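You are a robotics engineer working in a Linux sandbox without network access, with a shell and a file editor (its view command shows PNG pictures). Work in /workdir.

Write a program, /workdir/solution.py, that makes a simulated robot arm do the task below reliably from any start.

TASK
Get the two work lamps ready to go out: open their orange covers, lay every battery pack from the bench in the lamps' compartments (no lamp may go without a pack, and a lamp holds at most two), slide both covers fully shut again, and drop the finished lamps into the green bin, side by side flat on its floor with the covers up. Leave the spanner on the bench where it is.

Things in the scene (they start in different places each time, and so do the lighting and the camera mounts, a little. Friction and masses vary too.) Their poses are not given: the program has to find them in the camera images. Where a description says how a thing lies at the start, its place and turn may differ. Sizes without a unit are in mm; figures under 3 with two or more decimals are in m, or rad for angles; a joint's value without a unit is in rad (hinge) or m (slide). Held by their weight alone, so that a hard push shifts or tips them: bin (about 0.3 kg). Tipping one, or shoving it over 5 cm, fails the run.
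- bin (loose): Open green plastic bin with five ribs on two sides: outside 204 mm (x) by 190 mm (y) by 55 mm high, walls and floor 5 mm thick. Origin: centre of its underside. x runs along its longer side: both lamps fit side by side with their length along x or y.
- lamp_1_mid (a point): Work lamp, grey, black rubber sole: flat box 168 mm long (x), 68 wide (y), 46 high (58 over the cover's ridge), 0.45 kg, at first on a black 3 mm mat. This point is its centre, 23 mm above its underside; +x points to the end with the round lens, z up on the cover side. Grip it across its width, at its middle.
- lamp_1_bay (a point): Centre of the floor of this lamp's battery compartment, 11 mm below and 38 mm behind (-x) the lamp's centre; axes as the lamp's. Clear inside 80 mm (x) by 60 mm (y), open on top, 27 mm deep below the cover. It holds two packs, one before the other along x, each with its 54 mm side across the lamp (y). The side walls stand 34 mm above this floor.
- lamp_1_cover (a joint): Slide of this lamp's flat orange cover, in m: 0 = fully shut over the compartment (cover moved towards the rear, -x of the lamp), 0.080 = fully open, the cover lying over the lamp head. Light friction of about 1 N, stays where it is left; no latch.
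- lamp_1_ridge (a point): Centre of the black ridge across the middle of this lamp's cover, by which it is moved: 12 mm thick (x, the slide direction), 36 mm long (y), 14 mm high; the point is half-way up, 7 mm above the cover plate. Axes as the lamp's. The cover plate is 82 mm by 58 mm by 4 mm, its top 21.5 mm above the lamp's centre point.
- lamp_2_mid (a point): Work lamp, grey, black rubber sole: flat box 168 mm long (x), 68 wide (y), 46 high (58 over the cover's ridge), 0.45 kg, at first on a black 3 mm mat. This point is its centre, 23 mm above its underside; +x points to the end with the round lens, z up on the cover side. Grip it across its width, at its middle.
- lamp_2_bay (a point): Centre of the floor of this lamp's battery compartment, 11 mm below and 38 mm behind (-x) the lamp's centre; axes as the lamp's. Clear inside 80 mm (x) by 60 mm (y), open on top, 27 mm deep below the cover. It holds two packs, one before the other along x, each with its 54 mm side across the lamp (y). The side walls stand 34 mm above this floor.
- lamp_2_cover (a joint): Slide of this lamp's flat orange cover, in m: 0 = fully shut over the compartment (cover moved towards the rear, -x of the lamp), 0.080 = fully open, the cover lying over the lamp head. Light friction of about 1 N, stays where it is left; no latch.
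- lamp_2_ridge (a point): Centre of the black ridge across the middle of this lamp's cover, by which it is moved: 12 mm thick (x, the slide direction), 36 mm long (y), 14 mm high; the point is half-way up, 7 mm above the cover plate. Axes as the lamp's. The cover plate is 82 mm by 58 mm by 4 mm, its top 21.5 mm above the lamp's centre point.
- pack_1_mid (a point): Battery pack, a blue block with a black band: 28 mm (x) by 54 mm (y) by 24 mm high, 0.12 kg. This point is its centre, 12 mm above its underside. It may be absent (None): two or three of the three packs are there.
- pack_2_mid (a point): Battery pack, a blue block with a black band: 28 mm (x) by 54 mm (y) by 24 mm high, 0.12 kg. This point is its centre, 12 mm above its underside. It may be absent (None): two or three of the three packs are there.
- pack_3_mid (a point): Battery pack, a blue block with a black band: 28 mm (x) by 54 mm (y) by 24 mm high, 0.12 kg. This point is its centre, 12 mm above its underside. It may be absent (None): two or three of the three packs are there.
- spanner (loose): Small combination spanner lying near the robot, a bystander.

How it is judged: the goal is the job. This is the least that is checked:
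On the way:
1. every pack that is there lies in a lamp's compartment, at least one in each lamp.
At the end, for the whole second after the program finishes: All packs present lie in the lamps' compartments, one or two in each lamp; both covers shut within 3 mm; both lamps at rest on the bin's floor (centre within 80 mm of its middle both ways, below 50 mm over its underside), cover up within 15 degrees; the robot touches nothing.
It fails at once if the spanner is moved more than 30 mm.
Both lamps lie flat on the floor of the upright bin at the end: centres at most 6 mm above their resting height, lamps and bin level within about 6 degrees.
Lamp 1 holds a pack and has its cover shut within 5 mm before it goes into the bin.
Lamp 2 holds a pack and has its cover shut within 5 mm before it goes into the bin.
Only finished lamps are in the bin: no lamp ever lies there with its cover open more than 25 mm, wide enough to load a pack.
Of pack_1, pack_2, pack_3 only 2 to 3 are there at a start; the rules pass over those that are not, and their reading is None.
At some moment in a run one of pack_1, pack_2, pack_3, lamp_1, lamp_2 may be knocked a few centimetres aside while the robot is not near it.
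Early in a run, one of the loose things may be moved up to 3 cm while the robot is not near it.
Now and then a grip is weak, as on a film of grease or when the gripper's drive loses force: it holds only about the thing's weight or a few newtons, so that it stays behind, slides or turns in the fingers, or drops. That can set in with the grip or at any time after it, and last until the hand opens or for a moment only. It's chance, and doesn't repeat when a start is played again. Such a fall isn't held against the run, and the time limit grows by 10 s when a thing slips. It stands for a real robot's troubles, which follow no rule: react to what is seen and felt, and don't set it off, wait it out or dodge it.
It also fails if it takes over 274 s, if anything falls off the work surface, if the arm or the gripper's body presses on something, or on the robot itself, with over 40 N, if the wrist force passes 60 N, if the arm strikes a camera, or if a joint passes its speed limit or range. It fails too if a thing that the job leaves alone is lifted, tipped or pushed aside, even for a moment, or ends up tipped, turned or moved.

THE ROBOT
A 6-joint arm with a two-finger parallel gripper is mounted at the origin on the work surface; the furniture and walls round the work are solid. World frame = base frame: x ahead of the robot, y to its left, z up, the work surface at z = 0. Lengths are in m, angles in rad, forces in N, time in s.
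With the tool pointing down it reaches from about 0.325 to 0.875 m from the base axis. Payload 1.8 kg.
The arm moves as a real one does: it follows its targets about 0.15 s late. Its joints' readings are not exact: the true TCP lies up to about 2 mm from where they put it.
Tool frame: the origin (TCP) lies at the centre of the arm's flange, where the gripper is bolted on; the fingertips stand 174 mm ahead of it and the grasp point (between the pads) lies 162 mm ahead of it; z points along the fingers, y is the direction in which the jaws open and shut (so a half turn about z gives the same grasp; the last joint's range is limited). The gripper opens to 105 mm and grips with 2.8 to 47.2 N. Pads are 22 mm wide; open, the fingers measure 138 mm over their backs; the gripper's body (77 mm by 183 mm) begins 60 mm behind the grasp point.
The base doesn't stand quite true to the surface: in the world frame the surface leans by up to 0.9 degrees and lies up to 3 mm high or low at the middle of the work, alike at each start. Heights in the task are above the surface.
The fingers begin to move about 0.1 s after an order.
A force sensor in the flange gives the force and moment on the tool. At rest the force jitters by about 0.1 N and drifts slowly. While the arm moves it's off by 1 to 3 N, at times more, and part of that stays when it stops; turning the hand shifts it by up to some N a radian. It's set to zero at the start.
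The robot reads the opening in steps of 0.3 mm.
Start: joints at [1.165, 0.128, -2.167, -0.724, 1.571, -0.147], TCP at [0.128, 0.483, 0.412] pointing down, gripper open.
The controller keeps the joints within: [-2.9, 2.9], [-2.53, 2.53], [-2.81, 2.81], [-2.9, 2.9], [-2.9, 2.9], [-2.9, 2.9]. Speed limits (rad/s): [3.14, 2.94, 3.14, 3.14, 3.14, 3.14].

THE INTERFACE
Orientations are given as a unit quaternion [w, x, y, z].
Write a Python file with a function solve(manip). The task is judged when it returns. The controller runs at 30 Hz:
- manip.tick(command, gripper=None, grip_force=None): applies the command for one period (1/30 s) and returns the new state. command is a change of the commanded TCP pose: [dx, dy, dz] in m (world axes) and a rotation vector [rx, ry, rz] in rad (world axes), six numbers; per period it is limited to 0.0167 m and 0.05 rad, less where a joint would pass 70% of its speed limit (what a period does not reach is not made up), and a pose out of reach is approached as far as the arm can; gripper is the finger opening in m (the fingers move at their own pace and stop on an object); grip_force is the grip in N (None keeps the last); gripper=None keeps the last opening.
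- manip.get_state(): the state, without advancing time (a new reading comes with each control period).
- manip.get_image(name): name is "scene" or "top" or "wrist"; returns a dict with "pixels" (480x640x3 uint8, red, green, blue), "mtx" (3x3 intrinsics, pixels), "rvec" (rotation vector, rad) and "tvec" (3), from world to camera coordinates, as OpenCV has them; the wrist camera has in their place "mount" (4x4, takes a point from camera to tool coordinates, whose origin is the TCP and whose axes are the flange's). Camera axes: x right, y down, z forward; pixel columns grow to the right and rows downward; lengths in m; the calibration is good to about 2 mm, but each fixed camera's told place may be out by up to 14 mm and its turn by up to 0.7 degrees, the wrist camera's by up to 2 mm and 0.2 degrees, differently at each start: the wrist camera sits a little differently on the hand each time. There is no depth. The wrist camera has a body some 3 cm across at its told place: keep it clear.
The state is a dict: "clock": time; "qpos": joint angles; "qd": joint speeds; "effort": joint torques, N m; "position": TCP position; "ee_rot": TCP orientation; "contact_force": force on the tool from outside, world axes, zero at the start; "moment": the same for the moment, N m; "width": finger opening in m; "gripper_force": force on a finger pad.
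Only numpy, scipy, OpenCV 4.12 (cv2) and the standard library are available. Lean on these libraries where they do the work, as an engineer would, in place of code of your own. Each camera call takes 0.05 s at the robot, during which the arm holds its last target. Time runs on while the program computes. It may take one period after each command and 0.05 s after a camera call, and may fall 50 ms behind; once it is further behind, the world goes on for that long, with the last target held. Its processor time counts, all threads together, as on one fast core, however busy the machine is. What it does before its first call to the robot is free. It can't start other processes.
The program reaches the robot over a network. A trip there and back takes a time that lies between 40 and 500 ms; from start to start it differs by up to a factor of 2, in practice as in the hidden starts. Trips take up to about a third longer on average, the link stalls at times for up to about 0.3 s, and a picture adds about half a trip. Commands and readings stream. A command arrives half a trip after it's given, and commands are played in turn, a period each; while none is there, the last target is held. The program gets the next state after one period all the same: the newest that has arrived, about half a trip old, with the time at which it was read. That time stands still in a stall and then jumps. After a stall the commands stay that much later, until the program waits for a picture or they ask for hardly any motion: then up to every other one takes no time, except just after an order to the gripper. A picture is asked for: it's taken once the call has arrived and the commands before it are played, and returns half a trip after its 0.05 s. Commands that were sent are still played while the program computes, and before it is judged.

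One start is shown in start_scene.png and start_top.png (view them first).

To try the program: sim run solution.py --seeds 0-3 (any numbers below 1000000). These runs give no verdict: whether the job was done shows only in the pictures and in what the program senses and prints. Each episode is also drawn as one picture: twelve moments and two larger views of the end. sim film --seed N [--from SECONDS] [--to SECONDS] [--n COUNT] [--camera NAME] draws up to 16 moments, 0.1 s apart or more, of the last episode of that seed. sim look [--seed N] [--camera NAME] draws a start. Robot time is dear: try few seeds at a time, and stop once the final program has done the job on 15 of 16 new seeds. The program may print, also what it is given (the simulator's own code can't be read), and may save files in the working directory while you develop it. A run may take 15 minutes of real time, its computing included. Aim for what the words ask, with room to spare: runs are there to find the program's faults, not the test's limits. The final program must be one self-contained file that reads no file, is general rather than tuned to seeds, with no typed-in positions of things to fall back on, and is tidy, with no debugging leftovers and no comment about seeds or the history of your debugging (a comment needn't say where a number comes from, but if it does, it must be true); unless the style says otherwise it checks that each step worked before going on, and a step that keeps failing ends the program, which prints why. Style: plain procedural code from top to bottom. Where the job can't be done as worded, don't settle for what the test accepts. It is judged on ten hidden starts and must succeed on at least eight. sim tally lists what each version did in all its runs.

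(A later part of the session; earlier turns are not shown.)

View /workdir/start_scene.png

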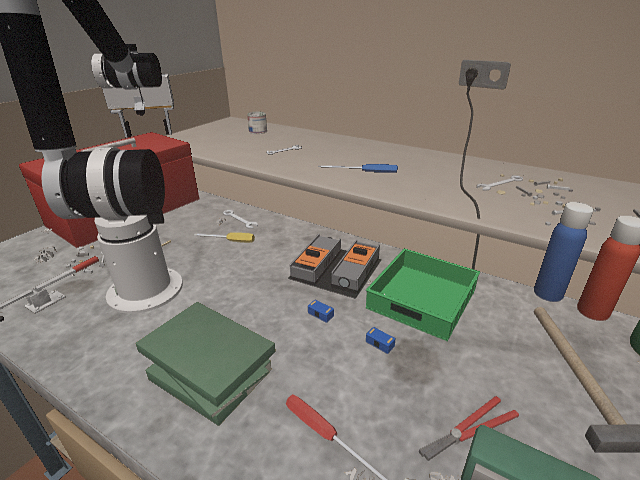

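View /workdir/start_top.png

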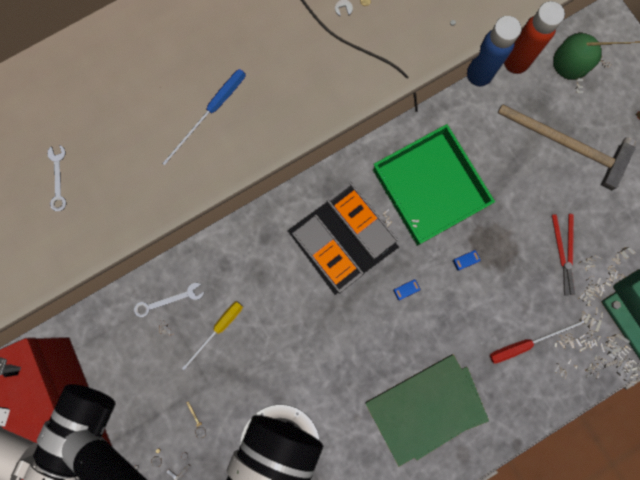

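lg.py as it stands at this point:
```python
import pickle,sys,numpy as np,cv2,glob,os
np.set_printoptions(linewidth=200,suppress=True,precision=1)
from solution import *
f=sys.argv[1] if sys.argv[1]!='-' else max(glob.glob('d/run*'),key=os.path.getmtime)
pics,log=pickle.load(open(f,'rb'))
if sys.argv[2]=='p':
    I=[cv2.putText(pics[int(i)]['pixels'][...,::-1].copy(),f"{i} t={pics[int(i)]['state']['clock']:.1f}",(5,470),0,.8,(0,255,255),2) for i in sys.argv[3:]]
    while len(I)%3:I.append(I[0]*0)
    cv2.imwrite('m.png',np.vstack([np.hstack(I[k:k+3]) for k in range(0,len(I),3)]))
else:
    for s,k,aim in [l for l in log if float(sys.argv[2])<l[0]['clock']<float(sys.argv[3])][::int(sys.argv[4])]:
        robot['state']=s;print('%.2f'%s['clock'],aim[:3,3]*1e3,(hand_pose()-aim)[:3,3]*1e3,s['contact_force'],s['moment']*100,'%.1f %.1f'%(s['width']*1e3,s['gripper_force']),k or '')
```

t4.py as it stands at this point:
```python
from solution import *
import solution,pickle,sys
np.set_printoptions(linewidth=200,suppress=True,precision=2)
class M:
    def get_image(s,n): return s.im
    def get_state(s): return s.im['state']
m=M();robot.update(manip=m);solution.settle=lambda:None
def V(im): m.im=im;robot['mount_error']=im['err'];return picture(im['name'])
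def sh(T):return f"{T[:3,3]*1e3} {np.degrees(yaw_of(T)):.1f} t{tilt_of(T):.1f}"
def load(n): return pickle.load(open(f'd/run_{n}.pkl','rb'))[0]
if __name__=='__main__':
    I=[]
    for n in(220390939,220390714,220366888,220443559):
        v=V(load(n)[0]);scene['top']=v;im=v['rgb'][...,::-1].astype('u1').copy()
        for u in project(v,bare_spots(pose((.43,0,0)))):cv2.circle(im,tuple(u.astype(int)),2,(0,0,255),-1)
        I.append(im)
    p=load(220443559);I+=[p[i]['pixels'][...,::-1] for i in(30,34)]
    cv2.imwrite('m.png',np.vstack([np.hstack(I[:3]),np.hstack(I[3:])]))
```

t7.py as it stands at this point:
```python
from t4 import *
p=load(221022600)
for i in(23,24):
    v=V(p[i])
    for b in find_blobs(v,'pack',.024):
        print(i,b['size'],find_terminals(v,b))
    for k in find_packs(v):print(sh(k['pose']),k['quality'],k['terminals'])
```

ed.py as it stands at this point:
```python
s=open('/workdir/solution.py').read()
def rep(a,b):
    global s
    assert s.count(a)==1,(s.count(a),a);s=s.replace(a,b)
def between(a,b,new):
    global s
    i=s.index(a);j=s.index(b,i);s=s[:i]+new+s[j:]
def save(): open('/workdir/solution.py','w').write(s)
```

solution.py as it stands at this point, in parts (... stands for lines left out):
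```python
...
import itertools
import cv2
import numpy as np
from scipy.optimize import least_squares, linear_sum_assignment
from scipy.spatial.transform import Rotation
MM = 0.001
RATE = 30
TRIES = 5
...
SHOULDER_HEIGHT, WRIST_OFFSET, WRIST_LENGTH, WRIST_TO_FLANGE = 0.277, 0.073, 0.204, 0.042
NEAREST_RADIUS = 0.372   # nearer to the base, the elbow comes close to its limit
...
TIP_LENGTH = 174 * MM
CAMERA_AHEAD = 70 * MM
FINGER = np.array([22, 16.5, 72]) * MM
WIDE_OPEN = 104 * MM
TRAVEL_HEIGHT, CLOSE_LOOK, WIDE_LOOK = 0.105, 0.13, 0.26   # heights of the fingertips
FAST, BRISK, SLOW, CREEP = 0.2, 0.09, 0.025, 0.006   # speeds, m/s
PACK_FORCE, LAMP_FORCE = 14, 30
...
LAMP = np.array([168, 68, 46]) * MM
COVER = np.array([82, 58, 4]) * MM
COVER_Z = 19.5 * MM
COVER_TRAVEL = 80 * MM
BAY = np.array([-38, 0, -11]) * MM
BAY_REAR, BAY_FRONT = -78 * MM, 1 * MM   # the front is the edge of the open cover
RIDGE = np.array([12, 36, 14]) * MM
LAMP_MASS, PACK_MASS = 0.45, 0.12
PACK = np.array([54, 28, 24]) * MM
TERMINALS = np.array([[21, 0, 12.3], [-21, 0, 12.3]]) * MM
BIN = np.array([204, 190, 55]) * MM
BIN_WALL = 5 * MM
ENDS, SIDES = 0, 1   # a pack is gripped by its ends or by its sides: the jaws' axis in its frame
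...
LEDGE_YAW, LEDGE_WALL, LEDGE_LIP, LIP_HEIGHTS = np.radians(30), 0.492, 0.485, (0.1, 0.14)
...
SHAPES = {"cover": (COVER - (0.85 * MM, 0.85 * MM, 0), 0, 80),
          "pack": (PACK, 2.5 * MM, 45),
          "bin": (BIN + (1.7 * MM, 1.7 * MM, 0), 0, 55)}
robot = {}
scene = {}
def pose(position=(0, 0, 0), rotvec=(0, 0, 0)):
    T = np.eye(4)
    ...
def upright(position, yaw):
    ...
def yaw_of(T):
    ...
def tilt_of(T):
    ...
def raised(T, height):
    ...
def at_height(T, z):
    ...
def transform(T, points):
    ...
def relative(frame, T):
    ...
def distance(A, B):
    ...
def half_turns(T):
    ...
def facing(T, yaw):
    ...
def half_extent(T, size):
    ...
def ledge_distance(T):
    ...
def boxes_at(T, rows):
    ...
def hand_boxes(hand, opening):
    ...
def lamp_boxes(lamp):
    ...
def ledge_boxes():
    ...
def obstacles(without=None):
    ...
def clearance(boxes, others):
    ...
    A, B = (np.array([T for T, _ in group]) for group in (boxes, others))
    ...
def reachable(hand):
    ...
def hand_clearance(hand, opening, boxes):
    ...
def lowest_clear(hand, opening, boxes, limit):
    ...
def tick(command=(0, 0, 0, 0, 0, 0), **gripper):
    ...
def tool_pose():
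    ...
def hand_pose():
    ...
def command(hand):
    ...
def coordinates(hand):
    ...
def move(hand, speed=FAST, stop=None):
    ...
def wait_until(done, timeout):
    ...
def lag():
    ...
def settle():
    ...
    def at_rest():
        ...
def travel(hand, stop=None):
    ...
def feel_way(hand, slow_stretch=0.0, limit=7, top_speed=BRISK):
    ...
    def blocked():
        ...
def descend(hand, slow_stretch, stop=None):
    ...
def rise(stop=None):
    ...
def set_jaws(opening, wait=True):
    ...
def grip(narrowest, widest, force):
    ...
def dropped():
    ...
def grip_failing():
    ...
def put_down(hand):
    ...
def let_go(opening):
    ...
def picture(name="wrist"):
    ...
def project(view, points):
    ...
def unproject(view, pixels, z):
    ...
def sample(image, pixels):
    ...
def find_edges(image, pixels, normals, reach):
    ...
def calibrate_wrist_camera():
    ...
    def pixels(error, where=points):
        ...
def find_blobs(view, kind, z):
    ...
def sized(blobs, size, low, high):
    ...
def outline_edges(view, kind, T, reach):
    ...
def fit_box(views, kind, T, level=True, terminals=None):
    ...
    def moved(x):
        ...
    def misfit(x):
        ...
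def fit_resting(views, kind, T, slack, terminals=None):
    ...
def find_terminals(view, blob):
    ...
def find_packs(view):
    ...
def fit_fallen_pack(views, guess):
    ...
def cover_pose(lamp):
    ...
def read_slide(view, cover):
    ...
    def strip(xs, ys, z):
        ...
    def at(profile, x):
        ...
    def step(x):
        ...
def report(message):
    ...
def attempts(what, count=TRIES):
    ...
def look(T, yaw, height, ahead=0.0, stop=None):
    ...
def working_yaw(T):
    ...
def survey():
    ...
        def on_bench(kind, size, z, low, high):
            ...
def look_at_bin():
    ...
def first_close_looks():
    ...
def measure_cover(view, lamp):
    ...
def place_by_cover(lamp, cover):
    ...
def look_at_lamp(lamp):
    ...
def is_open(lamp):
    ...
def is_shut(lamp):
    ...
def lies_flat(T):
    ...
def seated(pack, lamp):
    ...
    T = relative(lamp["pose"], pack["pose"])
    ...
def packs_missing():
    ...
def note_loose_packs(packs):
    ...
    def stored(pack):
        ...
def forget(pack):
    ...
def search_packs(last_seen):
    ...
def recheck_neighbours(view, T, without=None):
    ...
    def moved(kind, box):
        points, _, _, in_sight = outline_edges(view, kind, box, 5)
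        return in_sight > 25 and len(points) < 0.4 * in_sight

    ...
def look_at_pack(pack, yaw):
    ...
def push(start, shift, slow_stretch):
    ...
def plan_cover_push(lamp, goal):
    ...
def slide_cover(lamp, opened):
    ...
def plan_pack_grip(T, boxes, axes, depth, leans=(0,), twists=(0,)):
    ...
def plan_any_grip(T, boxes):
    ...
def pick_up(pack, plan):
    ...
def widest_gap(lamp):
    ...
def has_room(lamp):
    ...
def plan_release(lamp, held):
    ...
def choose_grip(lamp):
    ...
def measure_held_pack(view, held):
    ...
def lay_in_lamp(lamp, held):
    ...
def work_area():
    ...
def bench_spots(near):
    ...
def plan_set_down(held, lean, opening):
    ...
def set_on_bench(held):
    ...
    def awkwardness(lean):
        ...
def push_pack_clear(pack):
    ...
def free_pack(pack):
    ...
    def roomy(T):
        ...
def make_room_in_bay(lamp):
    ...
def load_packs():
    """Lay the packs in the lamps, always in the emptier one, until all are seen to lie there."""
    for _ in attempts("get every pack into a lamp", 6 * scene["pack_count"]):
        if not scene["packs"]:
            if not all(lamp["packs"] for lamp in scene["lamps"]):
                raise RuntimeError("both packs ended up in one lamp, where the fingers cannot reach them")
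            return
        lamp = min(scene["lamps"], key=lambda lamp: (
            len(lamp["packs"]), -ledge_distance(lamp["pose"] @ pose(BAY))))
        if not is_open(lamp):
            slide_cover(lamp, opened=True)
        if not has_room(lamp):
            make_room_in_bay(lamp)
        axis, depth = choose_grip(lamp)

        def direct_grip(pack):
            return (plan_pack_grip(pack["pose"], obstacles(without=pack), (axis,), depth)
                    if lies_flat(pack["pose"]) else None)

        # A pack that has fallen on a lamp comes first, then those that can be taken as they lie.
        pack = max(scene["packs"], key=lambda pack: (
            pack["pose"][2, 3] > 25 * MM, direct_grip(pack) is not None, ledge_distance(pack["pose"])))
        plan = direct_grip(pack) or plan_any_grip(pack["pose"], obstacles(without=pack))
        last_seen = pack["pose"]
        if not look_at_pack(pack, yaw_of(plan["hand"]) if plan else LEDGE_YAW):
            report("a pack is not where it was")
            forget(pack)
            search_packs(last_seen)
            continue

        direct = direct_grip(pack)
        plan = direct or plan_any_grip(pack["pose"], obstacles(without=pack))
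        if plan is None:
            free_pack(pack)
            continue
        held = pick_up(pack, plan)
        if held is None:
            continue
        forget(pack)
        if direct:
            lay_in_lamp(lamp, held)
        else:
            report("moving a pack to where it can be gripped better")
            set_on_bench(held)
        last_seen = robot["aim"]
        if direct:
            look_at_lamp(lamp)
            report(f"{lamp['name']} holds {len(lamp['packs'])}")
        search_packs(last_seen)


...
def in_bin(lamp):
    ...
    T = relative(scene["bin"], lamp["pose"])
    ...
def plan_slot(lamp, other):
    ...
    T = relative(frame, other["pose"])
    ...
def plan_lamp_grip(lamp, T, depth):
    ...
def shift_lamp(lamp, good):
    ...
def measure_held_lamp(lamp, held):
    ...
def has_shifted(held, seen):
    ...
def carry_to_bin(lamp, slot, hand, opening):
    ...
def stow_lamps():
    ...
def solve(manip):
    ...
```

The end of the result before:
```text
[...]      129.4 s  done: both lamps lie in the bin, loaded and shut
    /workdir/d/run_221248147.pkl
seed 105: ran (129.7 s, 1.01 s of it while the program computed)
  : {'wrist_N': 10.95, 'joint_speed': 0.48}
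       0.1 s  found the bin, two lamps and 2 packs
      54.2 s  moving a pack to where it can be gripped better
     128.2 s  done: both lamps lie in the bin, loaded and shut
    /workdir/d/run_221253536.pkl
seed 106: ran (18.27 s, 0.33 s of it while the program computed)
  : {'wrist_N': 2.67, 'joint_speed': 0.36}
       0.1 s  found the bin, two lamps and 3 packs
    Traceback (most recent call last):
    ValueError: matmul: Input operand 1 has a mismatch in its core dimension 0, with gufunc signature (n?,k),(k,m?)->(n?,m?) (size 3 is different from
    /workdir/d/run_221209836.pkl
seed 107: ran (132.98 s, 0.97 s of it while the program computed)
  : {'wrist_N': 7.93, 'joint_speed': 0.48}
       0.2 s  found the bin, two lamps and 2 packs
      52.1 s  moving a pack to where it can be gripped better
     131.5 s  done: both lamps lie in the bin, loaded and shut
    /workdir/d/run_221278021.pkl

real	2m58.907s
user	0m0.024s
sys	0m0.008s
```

```bash
cd /workdir; sed -n '/^seed 101/,/^seed 102/p' o4.txt | tail -22 | cut -c1-190;  sed -n '/^seed 106/,/^seed 107/p' o4.txt | cut -c1-190; python3 lg.py d/run_221169543.pkl p -4 -3 -2; cp m.png m2.png;  python3 lg.py d/run_221209836.pkl p 0 -2 -1; python3 -c "
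import cv2,numpy as np;cv2.imwrite('m.png',np.vstack([cv2.imread('m2.png'),cv2.imread('m.png')]))"
```

View /workdir/m.png

```text
      65.0 s        feel dev first 0.6 max 1.9 end [-0.5 -0.2 -0.1] F 2.3
      67.0 s      [18] look_at_lamp lamp 1 [ 548.7 -263.6   25. ] y32.6 t0.0 s=79.5 ['[-15.4   0.7  -1.6] y90.2 t0.0']
      70.9 s      [20] look_at_pack True [439.6  76.    9.2] y-41.4 t0.0 q1.00 True
      74.9 s        feel dev first 0.6 max 1.3 end [ 0.3 -0.3  0.6] F 1.2
      75.4 s      [20] grip True w54.0 f14.0
      76.4 s  moving a pack to where it can be gripped better
      81.7 s        feel dev first 0.7 max 1.1 end [ 0.2 -0.7  0.7] F 1.9
      85.9 s      [21] look_at_pack True [403.4  40.7   9.5] y32.5 t0.0 q1.00 True
      88.8 s        feel dev first 2.0 max 2.2 end [ 0.4 -0.   0.7] F 1.6
      89.3 s      [21] grip True w27.8 f14.0
      92.8 s      [22] measure_held_pack [ 0.6  0.1 -6. ] y0.2 t0.0 exp [ 0.  0. -4.] y-0.0 t0.0
      96.4 s        feel dev first 1.1 max 1.1 end [ 0.7 -0.5  0.6] F 1.6
     100.1 s      [23] look_at_lamp lamp 1 [ 548.7 -263.2   24.9] y32.4 t0.0 s=79.5 ['[-15.7   0.8  -1.2] y90.0 t0.0']
     100.1 s  lamp 1 holds 1
     101.5 s      [24] look_at_pack True [ 502.5 -289.1   24. ] y-57.5 t0.0 q0.67 True
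     103.1 s      [25] look_at_lamp lamp 1 [ 548.5 -263.5   24.6] y32.4 t0.0 s=79.8 ['[-52.6   2.6  -0.5] y90.2 t0.0', '[-15.3   0.8  -0.8] y89.8 t0.0']
     103.1 s  stopping: a pack lies where the fingers can neither grip nor push it
    /workdir/d/run_221169543.pkl
    q [-0.87, -0.2, -2.71, -2.11, 1.57, -1.32] [1.17, 1.01, -1.53, -0.72, 1.74, 0.97]
seed 102: ran (115.33 s, 1.14 s of it while the program computed)
seed 101 drawn, picture: /workdir/pics/film_25_101.png
seed 102 drawn, picture: /workdir/pics/film_25_102.png
seed 106: ran (18.27 s, 0.33 s of it while the program computed)
  peaks (forces smoothed over 0.04 s; joint_speed as a share of its limit): {'wrist_N': 2.67, 'joint_speed': 0.36}
  printed:
       0.1 s  found the bin, two lamps and 3 packs
       0.3 s      [1] calibrate_wrist_camera True [-0.9 -0.3  0.5]
       4.4 s      [2] look_at_bin [ 485.9 -110.8   26.7] y23.7 t0.0
       7.6 s      [4] look_at_lamp lamp 1 [ 561.5 -271.    24.4] y30.1 t0.0 s=17.8 []
      10.2 s      [6] look_at_lamp lamp 2 [ 617.2 -361.7   24.1] y-149.7 t0.0 s=18.8 []
      10.6 s      [7] look_at_lamp lamp 2 [ 617.2 -361.6   24. ] y-149.7 t0.0 s=18.8 []
      13.1 s        feel dev first 0.7 max 1.7 end [-1.3  1.1  0.3] F 1.2
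      15.1 s        feel dev first 2.5 max 3.6 end [ 0.3  0.6 -0.2] F 3.2
    Traceback (most recent call last):
      File "/workdir/dev.py", line 31, in solve
        try: (globals().get('TEST') or _solve)(s)
             ~~~~~~~~~~~~~~~~~~~~~~~~~~~~~~~~~^^^
      File "<string>", line 1321, in solve
      File "<string>", line 869, in slide_cover
      File "/workdir/dev.py", line 16, in g
        r=f(*a,**k)
      File "<string>", line 741, in look_at_lamp
      File "<string>", line 564, in find_packs
      File "<string>", line 575, in fit_fallen_pack
      File "<string>", line 575, in <genexpr>
      File "<string>", line 506, in fit_box
      File "<string>", line 478, in outline_edges
      File "<string>", line 94, in transform
    ValueError: matmul: Input operand 1 has a mismatch in its core dimension 0, with gufunc signature (n?,k),(k,m?)->(n?,m?) (size 3 is different from 0)
    
    /workdir/d/run_221209836.pkl
    q [-0.7, -0.2, -2.54, -0.98, 1.57, -1.23] [1.17, 0.94, -1.47, -0.72, 1.57, -0.15]
seed 107: ran (132.98 s, 0.97 s of it while the program computed)
seed 106 drawn, picture: /workdir/pics/film_25_106.png
seed 107 drawn, picture: /workdir/pics/film_25_107.png
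```

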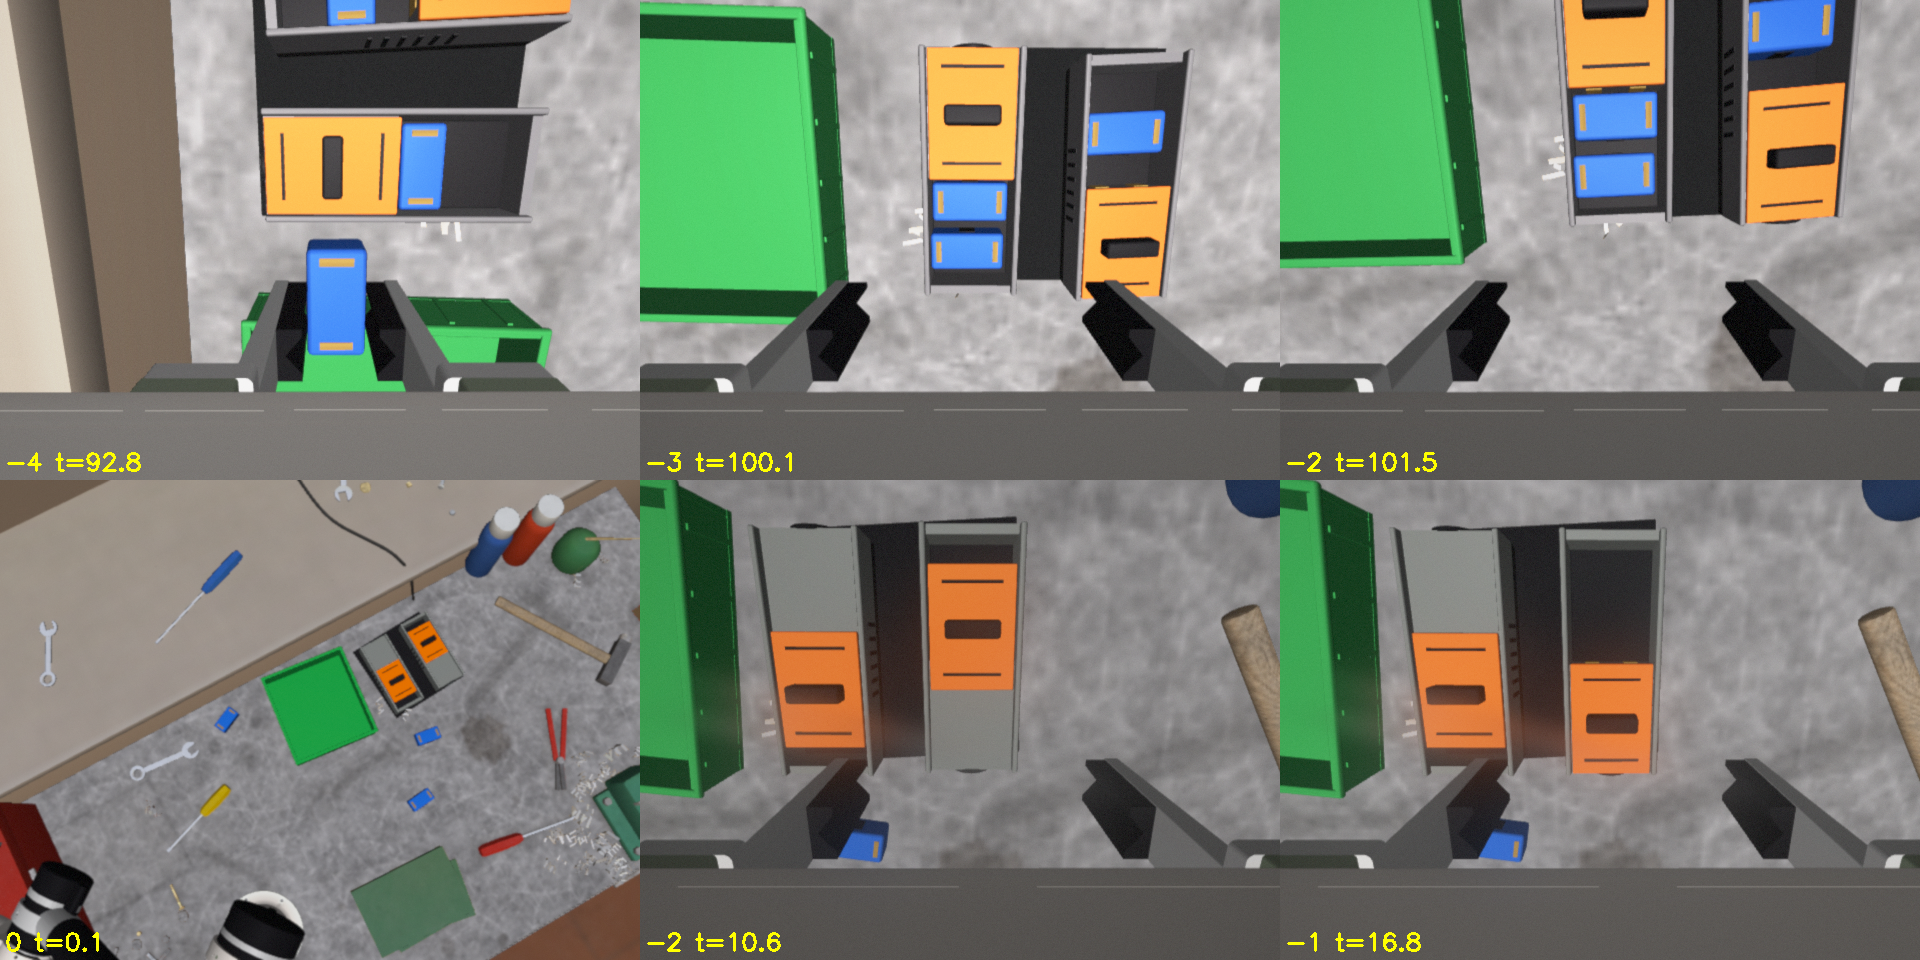

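```bash
cd /workdir; cat > t7.py <<'E'
from t4 import *
p=load(221169543)
for i in(23,24,25):
    v=V(p[i])
    for b in find_blobs(v,'pack',.024):
        print(i,b['size'],[x.ravel() for x in find_terminals(v,b)])
    for k in find_packs(v):print(sh(k['pose']),k['quality'],k['terminals'])
E
python3 t7.py; sed -n '/^def outline_edges/,/^def cover_pose/p' solution.py
```

```text
23 [0.06 0.03] [array([298.4 , 251.46, 354.71, 251.48])]
23 [0.06 0.03] [array([300.22, 201.7 , 358.62, 201.98])]
23 [0.05 0.03] [array([516.13, 131.02, 454.8 , 133.73])]
[ 502.56 -287.57   27.85] 120.2 t8.4 0.8947368421052632 True
[ 535.09 -270.93   23.66] 122.3 t0.0 1.0 True
[ 632.95 -335.14   23.21] -54.9 t0.0 0.8181818181818182 True
24 [0.06 0.03] [array([365.91, 173.82, 302.55, 176.62])]
24 [0.06 0.03] [array([368.17, 114.25, 302.11, 116.99])]
24 [0.05 0.03] [array([545.78,  19.44, 475.24,  26.29])]
[ 502.53 -289.07   24.05] -57.5 t0.0 0.671875 True
[ 535.15 -270.61   23.02] -57.7 t0.0 1.0 True
[ 632.71 -334.92   23.17] -55.0 t0.0 0.5818181818181818 True
25 [0.06 0.03] [array([299.78, 251.39, 356.02, 251.2 ])]
25 [0.06 0.03] [array([301.42, 201.47, 359.77, 201.71])]
25 [0.05 0.03] [array([516.92, 130.17, 455.64, 133.19])]
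[ 502.62 -289.45   24.08] 122.6 t0.0 0.8421052631578947 True
[ 535.1  -271.03   23.77] 122.2 t0.0 1.0 True
[ 632.88 -335.34   23.07] -54.9 t0.0 0.8181818181818182 True
def outline_edges(view, kind, T, reach):
    """Points on the outline of a box at T, their normals, and the colour edges near them."""
    size, radius, _ = SHAPES[kind]
    corners = np.array(list(itertools.product((-0.5, 0.5), repeat=3))) * (size - 2 * radius)
    pixels = project(view, transform(T, corners))
    hull = cv2.convexHull(pixels.astype(np.float32), returnPoints=False)[:, 0]
    points, normals = [], []
    for i, j in zip(hull, np.roll(hull, -1)):
        du, dv = pixels[j] - pixels[i]
        length = min(np.hypot(du, dv), 1000)
        for share in np.arange(3, length - 3, 3) / length:
            points.append(corners[i] + share * (corners[j] - corners[i]))
            normals.append(np.array([dv, -du]) / np.hypot(du, dv))
    points, normals = np.array(points), np.array(normals)
    rounding = normals * view["K"][0, 0] * radius / relative(view["pose"], T)[2, 3]
    expected = project(view, transform(T, points)) + rounding
    edges, strength = find_edges(view[kind, "mask"], expected, normals, reach)
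    edges, _ = find_edges(view["rgb" if kind == "pack" else kind], edges, normals, 1.5)
    in_sight = np.all((expected > 4) & (expected < (635, 368)), axis=1)   # the hand fills the rest
    found = in_sight & (strength > 0.4)
    return points[found], normals[found], (edges - rounding)[found], in_sight.sum()


def fit_box(views, kind, T, level=True, terminals=None):
    """Fit a box to its outline in the views, and a pack also to its terminals in the first.

    With `level` it only turns about the vertical. Returns the pose and the share of the
    outline that fits to within a pixel."""
    def moved(x):
        turned = pose(rotvec=(0, 0, x[3]) if level else x[3:]) @ T
        turned[:3, 3] = T[:3, 3] + x[:3]
        return turned

    def misfit(x):
        box = moved(x)
        parts = [((project(view, transform(box, points)) - edges) * normals).sum(axis=1)
                 for view, (points, normals, edges, _) in zip(views, seen)]
        if terminals is not None:
            parts += [(project(views[0], transform(box, TERMINALS)) - terminals).ravel()] * 40
        return np.concatenate(parts)

    scale = [MM] * 3 + [0.02] * (1 if level else 3)
    for reach in (14, 6, 3):
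        seen = [outline_edges(view, kind, T, reach) for view in views]
        count = sum(len(points) for points, *_ in seen)
        if count < 12:
            return T, 0
        fit = least_squares(misfit, np.zeros(len(scale)), loss="soft_l1", f_scale=0.5,
                            x_scale=scale, max_nfev=12)
        T = moved(fit.x)
    return T, np.sum(np.abs(fit.fun[:count]) < 1) / sum(total for *_, total in seen)


def fit_resting(views, kind, T, slack, terminals=None):
    """Fit a box as lying level, unless it clearly leans by more than slack degrees."""
    level = fit_box(views, kind, T, True, terminals)
    leaning = fit_box(views, kind, level[0], False, terminals)
    if tilt_of(leaning[0] @ np.linalg.inv(level[0])) > slack and leaning[1] > level[1] + 0.1:
        return leaning
    return level


def find_terminals(view, blob):
    """Pairs of pixel positions of the gold terminals within a blue patch."""
    inside = cv2.fillConvexPoly(np.zeros(view["pack"].shape, np.uint8), cv2.convexHull(blob["contour"]), 1)
    gold = inside & (view["cover"] > 15)
    count, labels, stats, _ = cv2.connectedComponentsWithStats(gold)
    spots = []
    for label in range(1, count):
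        ring = cv2.dilate((labels == label).astype(np.uint8), np.ones((5, 5))) > 0
        around = view["cover"][ring & (labels != label)]
        if stats[label, cv2.CC_STAT_AREA] >= 20 and np.mean(around < 15) > 0.95 and np.median(around) < -20:
            weights = np.clip(view["cover"] - np.percentile(around, 40), 0, None) * ring
            m = cv2.moments(weights.astype(np.float32))
            length = max(cv2.minAreaRect(cv2.findNonZero((labels == label).astype(np.uint8)))[1])
            angle = np.arctan2(2 * m["mu11"], m["mu20"] - m["mu02"]) / 2
            spots.append((np.array([m["m10"], m["m01"]]) / m["m00"], length, angle))
    pairs = []
    for (a, length, angle), (b, _, _) in itertools.combinations(spots, 2):
        span = np.linalg.norm(a - b)
        square = abs(np.dot(a - b, (np.cos(angle), np.sin(angle)))) < 0.35 * span
        if square and 1.7 < span / length < 3.3:
            pairs.append(np.array([a, b]))
    return pairs


def find_packs(view):
    """All packs in a wrist picture, however they lie."""
    packs = []
    for blob in find_blobs(view, "pack", PACK[2]):
        if ledge_distance(blob["pose"]) < 0 or not 20 * MM < blob["size"][0] < 250 * MM:
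            continue
        pairs = find_terminals(view, blob)
        for pair in pairs:
            ends, eye = unproject(view, pair, 0), view["pose"][:3, 3]
            ends = eye + (ends - eye) * 2 * TERMINALS[0, 0] / np.linalg.norm(ends[0] - ends[1])
            dx, dy, _ = ends[0] - ends[1]
            guess = upright(ends.mean(axis=0) - (0, 0, TERMINALS[0, 2]), np.arctan2(dy, dx))
            T, quality = fit_resting([view], "pack", guess, 7, pair)
            packs.append({"pose": T, "quality": quality, "terminals": True})
        if not pairs and blob["size"][0] < 130 * MM:
            T, quality = fit_fallen_pack([view], at_height(blob["pose"], PACK[2] / 2))
            packs.append({"pose": T, "quality": quality, "terminals": False})
    return [pack for pack in packs if pack["quality"] > (0.3 if pack["terminals"] else 0.6)
            and -0.03 < pack["pose"][2, 3] < 0.15]


def fit_fallen_pack(views, guess):
    """Best fit of a pack that may lie flat, lie on its side or stand on end."""
    base = upright(guess[:3, 3], yaw_of(guess) if abs(guess[2, 0]) < 0.7 else np.arctan2(guess[1, 1], guess[0, 1]))
    lies = [pose(), pose(rotvec=(np.pi / 2, 0, 0)), pose(rotvec=(0, np.pi / 2, 0)),
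            upright((0, 0, 0), np.pi / 2) @ pose(rotvec=(0, np.pi / 2, 0))]
    best = max((fit_box(views, "pack", base @ lie) for lie in lies), key=lambda fit: fit[1])
    return best if len(views) == 1 else fit_resting(views, "pack", best[0], 10)


def cover_pose(lamp):
```

```bash
cd /workdir; python3 - <<'E'
import sys;sys.path.insert(0,'/workdir')
from ed import *
rep('''    points, normals = np.array(points), np.array(normals)
''','''    if not points:
        return np.zeros((0, 3)), np.zeros((0, 2)), np.zeros((0, 2)), 0
    points, normals = np.array(points), np.array(normals)
''')
rep('''    in_sight = np.all((expected > 4) & (expected < (635, 368)), axis=1)   # the hand fills the rest
    found = in_sight & (strength > 0.4)
    return points[found], normals[found], (edges - rounding)[found], in_sight.sum()''','''    found = in_sight(expected) & (strength > 0.4)
    return points[found], normals[found], (edges - rounding)[found], in_sight(expected).sum()''')
rep('''def outline_edges(''','''def in_sight(pixels):
    """Which pixels lie within the wrist picture, and not behind the hand or its open fingers."""
    u, v = np.transpose(pixels)
    return (u > 3) & (u < 636) & (v > 3) & (v < np.where(np.abs(u - 335) < 95, 368, 272))


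def outline_edges(''')
rep('''        points, _, _, in_sight = outline_edges(view, kind, box, 5)
        return in_sight > 25 and len(points) < 0.4 * in_sight''','''        points, _, _, expected = outline_edges(view, kind, box, 5)
        return expected > 25 and len(points) < 0.4 * expected''')
rep('''    scale = [MM] * 3 + [0.02] * (1 if level else 3)
''','''    scale = np.array([MM] * 3 + [0.02] * (1 if level else 3))
''')
rep('''        T = moved(fit.x)
''','''        if np.abs(fit.x / scale).max() > 100:
            return T, 0
        T = moved(fit.x)
''')
rep('guess, 7, pair)','guess, 14, pair)')
rep('''        if not pairs and blob["size"][0] < 130 * MM:''','''        if not pairs and blob["size"][0] < 130 * MM and in_sight(blob["contour"][:, 0]).all():''')
rep('''        direct = direct_grip(pack)
        plan = direct or''','''        home = [each for each in scene["lamps"] if seated(pack, each)]
        if home:
            home[0]["packs"].append(relative(home[0]["pose"], pack["pose"]))
            forget(pack)
            continue

        direct = direct_grip(pack)
        plan = direct or''')
save()
E
cat > t8.py <<'E'
from t4 import *
import glob,collections
n=0;C=collections.Counter()
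for f in sorted(glob.glob('d/run_*'))[1:]:
    pics,log=pickle.load(open(f,'rb'))
    for i,im in enumerate(pics):
        if im['name']!='wrist':continue
        v=V(im)
        for k in find_packs(v):
            C[k['terminals'],lies_flat(k['pose'])]+=1
            if not(k['terminals'] and lies_flat(k['pose'])):print(f[6:-4],i,sh(k['pose']),round(k['quality'],2),k['terminals'])
print(C)
E
time python3 t8.py; sed -n '/^def load_packs/,$p' solution.py
```

```text
220390714 16 [353.95  52.95  12.6 ] 123.0 t0.0 1.0 False
220390714 17 [353.03  54.22  10.35] 122.7 t0.0 1.0 False
220390714 17 [494.96  68.48  11.65] 132.0 t35.3 0.71 True
220390714 18 [352.7   53.69   8.1 ] 122.8 t0.0 0.91 False
220390714 19 [353.45  53.38   9.03] 122.8 t0.0 0.89 False
220390714 20 [ 353.15 -185.75    9.39] 122.7 t0.0 1.0 False
220390714 21 [ 352.93 -186.18    9.14] 122.8 t0.0 0.91 False
220390714 23 [394.73 -52.29  19.9 ] 128.5 t0.0 0.84 False
220390714 23 [493.76  67.82  10.24] -47.0 t27.6 0.78 True
220746893 17 [493.41  67.5    9.94] -46.4 t23.2 0.8 True
220746893 19 [494.58  67.77  11.03] -47.2 t29.9 0.72 True
220981881 17 [ 428.92 -340.37    4.72] 117.1 t0.0 0.87 False
220981881 18 [ 440.99 -348.29   28.02] 117.4 t90.0 0.73 False
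220981881 19 [ 440.95 -348.72   25.33] 117.0 t90.0 1.0 False
220981881 20 [ 443.71 -368.06  -19.84] 116.7 t0.0 0.86 False
220981881 21 [ 440.77 -348.54   26.78] 116.8 t90.0 0.93 False
221022600 14 [ 384.83 -389.12    9.03] 137.9 t90.0 1.0 False
221022600 18 [ 386.95 -388.43   11.69] 137.9 t90.0 1.0 False
221022600 19 [ 387.28 -388.21   11.59] 137.8 t90.0 1.0 False
221045095 18 [ 387.11 -384.15   12.39] 55.1 t90.0 1.0 False
221045095 19 [ 386.54 -384.6     9.57] 55.2 t90.0 0.95 False
221045095 20 [ 376.92 -363.72   12.04] 30.7 t0.0 1.0 False
221045095 21 [ 377.26 -364.25    8.76] 30.6 t0.0 0.92 False
221045095 22 [ 511.2  -302.86  105.04] 119.9 t0.0 0.68 False
221045095 23 [ 612.48 -325.78   18.89] 119.9 t0.0 1.0 False
221045095 24 [ 612.47 -325.84   18.83] 120.0 t0.0 1.0 False
221056585 12 [ 487.39 -215.63   11.14] 24.0 t90.0 0.96 False
221056585 15 [ 487.36 -215.57   10.99] 24.2 t90.0 0.94 False
221056585 16 [ 488.31 -215.59   11.33] 24.2 t90.0 1.0 False
221056585 17 [ 487.2  -215.85    8.67] 24.3 t90.0 1.0 False
221203265 19 [ 466.8  -359.84    6.53] 114.4 t15.2 0.73 True
221278021 16 [ 502.77 -318.3    14.62] 120.4 t14.3 0.93 True
Counter({(True, np.True_): 401, (False, np.True_): 14, (False, np.False_): 12, (True, np.False_): 6})
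def load_packs():
    """Lay the packs in the lamps, always in the emptier one, until all are seen to lie there."""
    for _ in attempts("get every pack into a lamp", 6 * scene["pack_count"]):
        if not scene["packs"]:
            if not all(lamp["packs"] for lamp in scene["lamps"]):
                raise RuntimeError("both packs ended up in one lamp, where the fingers cannot reach them")
            return
        lamp = min(scene["lamps"], key=lambda lamp: (
            len(lamp["packs"]), -ledge_distance(lamp["pose"] @ pose(BAY))))
        if not is_open(lamp):
            slide_cover(lamp, opened=True)
        if not has_room(lamp):
            make_room_in_bay(lamp)
        axis, depth = choose_grip(lamp)

        def direct_grip(pack):
            return (plan_pack_grip(pack["pose"], obstacles(without=pack), (axis,), depth)
                    if lies_flat(pack["pose"]) else None)

        # A pack that has fallen on a lamp comes first, then those that can be taken as they lie.
        pack = max(scene["packs"], key=lambda pack: (
            pack["pose"][2, 3] > 25 * MM, direct_grip(pack) is not None, ledge_distance(pack["pose"])))
        plan = direct_grip(pack) or plan_any_grip(pack["pose"], obstacles(without=pack))
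        last_seen = pack["pose"]
        if not look_at_pack(pack, yaw_of(plan["hand"]) if plan else LEDGE_YAW):
            report("a pack is not where it was")
            forget(pack)
            search_packs(last_seen)
            continue

        home = [each for each in scene["lamps"] if seated(pack, each)]
        if home:
            home[0]["packs"].append(relative(home[0]["pose"], pack["pose"]))
            forget(pack)
            continue

        direct = direct_grip(pack)
        plan = direct or plan_any_grip(pack["pose"], obstacles(without=pack))
        if plan is None:
            free_pack(pack)
            continue
        held = pick_up(pack, plan)
        if held is None:
            continue
        forget(pack)
        if direct:
            lay_in_lamp(lamp, held)
        else:
            report("moving a pack to where it can be gripped better")
            set_on_bench(held)
        last_seen = robot["aim"]
        if direct:
            look_at_lamp(lamp)
            report(f"{lamp['name']} holds {len(lamp['packs'])}")
        search_packs(last_seen)


# ---------------------------------------------------------------- lamps

def in_bin(lamp):
    """Whether a lamp lies flat on the floor of the bin."""
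    T = relative(scene["bin"], lamp["pose"])
    height = T[2, 3] + BIN[2] / 2 - BIN_WALL - LAMP[2] / 2
    return bool(np.all(np.abs(T[:2, 3]) < 70 * MM) and height < 4.5 * MM and tilt_of(T) < 4.5)


def plan_slot(lamp, other):
    """The lamp's place on the bin's floor, beside the other or leaving room for it; or None."""
    model = other if in_bin(other) else lamp
    quarter = np.round((yaw_of(model["pose"]) - yaw_of(scene["bin"])) / (np.pi / 2))
    frame = scene["bin"] @ upright((0, 0, BIN_WALL + (LAMP[2] - BIN[2]) / 2), quarter * np.pi / 2)
    wall = BIN[1 if quarter % 2 == 0 else 0] / 2 - BIN_WALL
    T = relative(frame, other["pose"])
    side = -1 if T[1, 3] > 0 else 1
    if in_bin(other):
        edge = side * T[1, 3] + half_extent(T, LAMP)[1]
        if wall - edge < LAMP[1] + 8 * MM:
            return None
        offset = (wall + edge) / 2
    else:
        offset = wall - LAMP[1] / 2 - FINGER[1] - 6 * MM
    return facing(frame @ pose((0, side * offset, 0)), yaw_of(lamp["pose"]))


def plan_lamp_grip(lamp, T, depth):
    """A grip across the lamp at T over its centre of mass, as (hand, opening); None without room."""
    mass = LAMP_MASS + PACK_MASS * len(lamp["packs"])
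    x = sum(PACK_MASS * pack[0, 3] for pack in lamp["packs"]) / mass
    hand = facing(T @ pose((x, 0, LAMP[2] / 2 - depth)), working_yaw(T))
    boxes = obstacles(without=lamp)
    for spare in (12 * MM, 8 * MM, 5 * MM):
        if hand_clearance(hand, LAMP[1] + spare, boxes) > spare / 2:
            return hand, LAMP[1] + spare
    return None


def shift_lamp(lamp, good):
    """Move a lamp the shortest free way to a pose that is good(); False if there is none.

    It is lifted by its body if the fingers fit beside it, or else dragged sideways by its ridge."""
    T, boxes = lamp["pose"], obstacles(without=lamp)
    plan = plan_lamp_grip(lamp, T, 15 * MM)
    if plan:
        (hand, opening), width, lift, along = plan, LAMP[1], 9 * MM, range(-80, 81, 10)
    else:
        opening, width, lift, along = RIDGE[1] + 9 * MM, RIDGE[1], 3 * MM, [0]
        hand = facing(cover_pose(lamp) @ pose((0, 0, 7 * MM)), working_yaw(T))
        hand = lowest_clear(hand, opening, boxes, 6 * MM)
    now = min(clearance([(T, LAMP)], boxes), 2 * MM) - 0.5 * MM
    for x, y in sorted(itertools.product(along, range(-80, 81, 5)), key=lambda xy: np.hypot(*xy)):
        way = np.r_[T[:2, :2] @ (x, y), 0] * MM
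        path = [pose(share * way) for share in (0.3, 0.7, 1)]
        if (hand is not None and all(good(step @ T) for step in path[1:])
                and all(clearance([(step @ T, LAMP)], boxes) > now
                        and hand_clearance(step @ hand, opening, boxes) > 1 * MM for step in path)):
            report(f"moving {lamp['name']} aside")
            set_jaws(opening, wait=False)
            if descend(hand, 20 * MM) and grip(width, width, LAMP_FORCE):
                move(raised(hand, lift), SLOW)
                if feel_way(raised(path[-1] @ hand, lift), limit=20, top_speed=2 * SLOW):
                    lamp["pose"] = path[-1] @ T
                put_down(at_height(robot["aim"], hand[2, 3] + 2 * MM))
            let_go(opening)
            return True
    return False


def measure_held_lamp(lamp, held):
    """The lamp's pose in the hand as the wrist camera sees it, or None."""
    view = picture()
    to_cover = relative(lamp["pose"], cover_pose(lamp))
    cover, quality = fit_box([view], "cover", view["hand"] @ held @ to_cover, level=False)
    if dropped() or quality < 0.6:
        return None
    return relative(view["hand"], cover @ np.linalg.inv(to_cover))


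def has_shifted(held, seen):
    """Whether the lamp has slid or turned in the fingers."""
    return seen is None or tilt_of(relative(held, seen)) > 4 or np.abs(seen - held)[:3, 3].max() > 5 * MM


def carry_to_bin(lamp, slot, hand, opening):
    """Grip the lamp, carry it over its slot and lower it as far as the fingers can follow."""
    held = relative(hand, lamp["pose"])
    set_jaws(opening, wait=False)
    if not (descend(hand, held[2, 3] + LAMP[2] / 2 + 10 * MM) and grip(LAMP[1], LAMP[1], LAMP_FORCE)):
        report(f"missed the grip on {lamp['name']}")
        let_go(opening)
        return
    height = max(TRAVEL_HEIGHT, hand[2, 3] + 20 * MM) + half_extent(lamp["pose"], LAMP)[2] - LAMP[2] / 2
    backing = max(25 * MM - clearance([(lamp["pose"], LAMP)], ledge_boxes()), 0)   # from under its lip
    lifted = pose(upright((0, 0, 0), LEDGE_YAW)[:3, 0] * -backing) @ at_height(hand, height)
    if not move(lifted, BRISK, grip_failing) or has_shifted(held, measure_held_lamp(lamp, held)) or grip_failing():
        report(f"{lamp['name']} slipped as it was lifted")
        put_down(hand)
        let_go(opening)
        return

    goal = raised(slot, 2 * MM) @ np.linalg.inv(held)
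    if move(at_height(goal, height), FAST, dropped):
        seen = measure_held_lamp(lamp, held)
        goal = lowest_clear(goal, LAMP[1] + 4 * MM, obstacles(without=lamp), 40 * MM)
        if goal is None:
            raise RuntimeError("the hand has no room over the bin")
        if has_shifted(held, seen):
            report(f"{lamp['name']} slipped over the bin")
            put_down(goal)
        else:
            rim = scene["bin"][2, 3] + BIN[2] / 2
            descend(goal, max(rim - (goal @ held)[2, 3] + LAMP[2] / 2, 0) + 4 * MM, dropped)
    else:
        report(f"{lamp['name']} fell on the way")
    lamp["pose"] = at_height(hand_pose() @ held, slot[2, 3])
    let_go(LAMP[1] + 4 * MM)


def stow_lamps():
    """Put the lamps in the bin, the nearer first, until both are seen to lie there shut."""
    for _ in attempts("get both lamps into the bin", 9):
        look_at_bin()
        for lamp in sorted(scene["lamps"], key=lambda lamp: (not in_bin(lamp), -distance(lamp["pose"], scene["bin"]))):
            slide_cover(lamp, opened=False)
        waiting = [lamp for lamp in scene["lamps"] if not in_bin(lamp)]
        if not waiting:
            return
        jobs = []
        for lamp in sorted(waiting, key=lambda lamp: distance(lamp["pose"], scene["bin"])):
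            other = next(each for each in scene["lamps"] if each is not lamp)
            if plan_slot(lamp, other) is None:   # the first lamp is in the way and must be laid anew
                lamp, other = other, lamp
            # Beside the other lamp the fingers must stay above the rim, so they grip near the top.
            jobs.append((lamp, plan_slot(lamp, other), (13 if in_bin(other) else 22) * MM))
        for lamp, slot, depth in jobs:
            plan = plan_lamp_grip(lamp, lamp["pose"], depth)
            if plan:
                carry_to_bin(lamp, slot, *plan)
                break
        else:
            if not any(shift_lamp(lamp, lambda T: plan_lamp_grip(lamp, T, depth)) for lamp, _, depth in jobs):
                raise RuntimeError("the fingers have no room beside the lamps")


# ---------------------------------------------------------------- the job

def solve(manip):
    robot.update(manip=manip, state=manip.get_state(), mount_error=np.zeros(3))
    robot["aim"] = hand_pose()
    try:
        survey()
        first_close_looks()
        scene["work_area"] = work_area()
        for lamp in reversed(scene["lamps"]):
            slide_cover(lamp, opened=True)
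        load_packs()
        for lamp in sorted(scene["lamps"], key=lambda lamp: distance(lamp["pose"], robot["aim"])):
            slide_cover(lamp, opened=False)
        stow_lamps()
        report("done: both lamps lie in the bin, loaded and shut")
    except RuntimeError as error:
        report(f"stopping: {error}")

real	0m11.658s
user	0m12.595s
sys	0m1.392s
```

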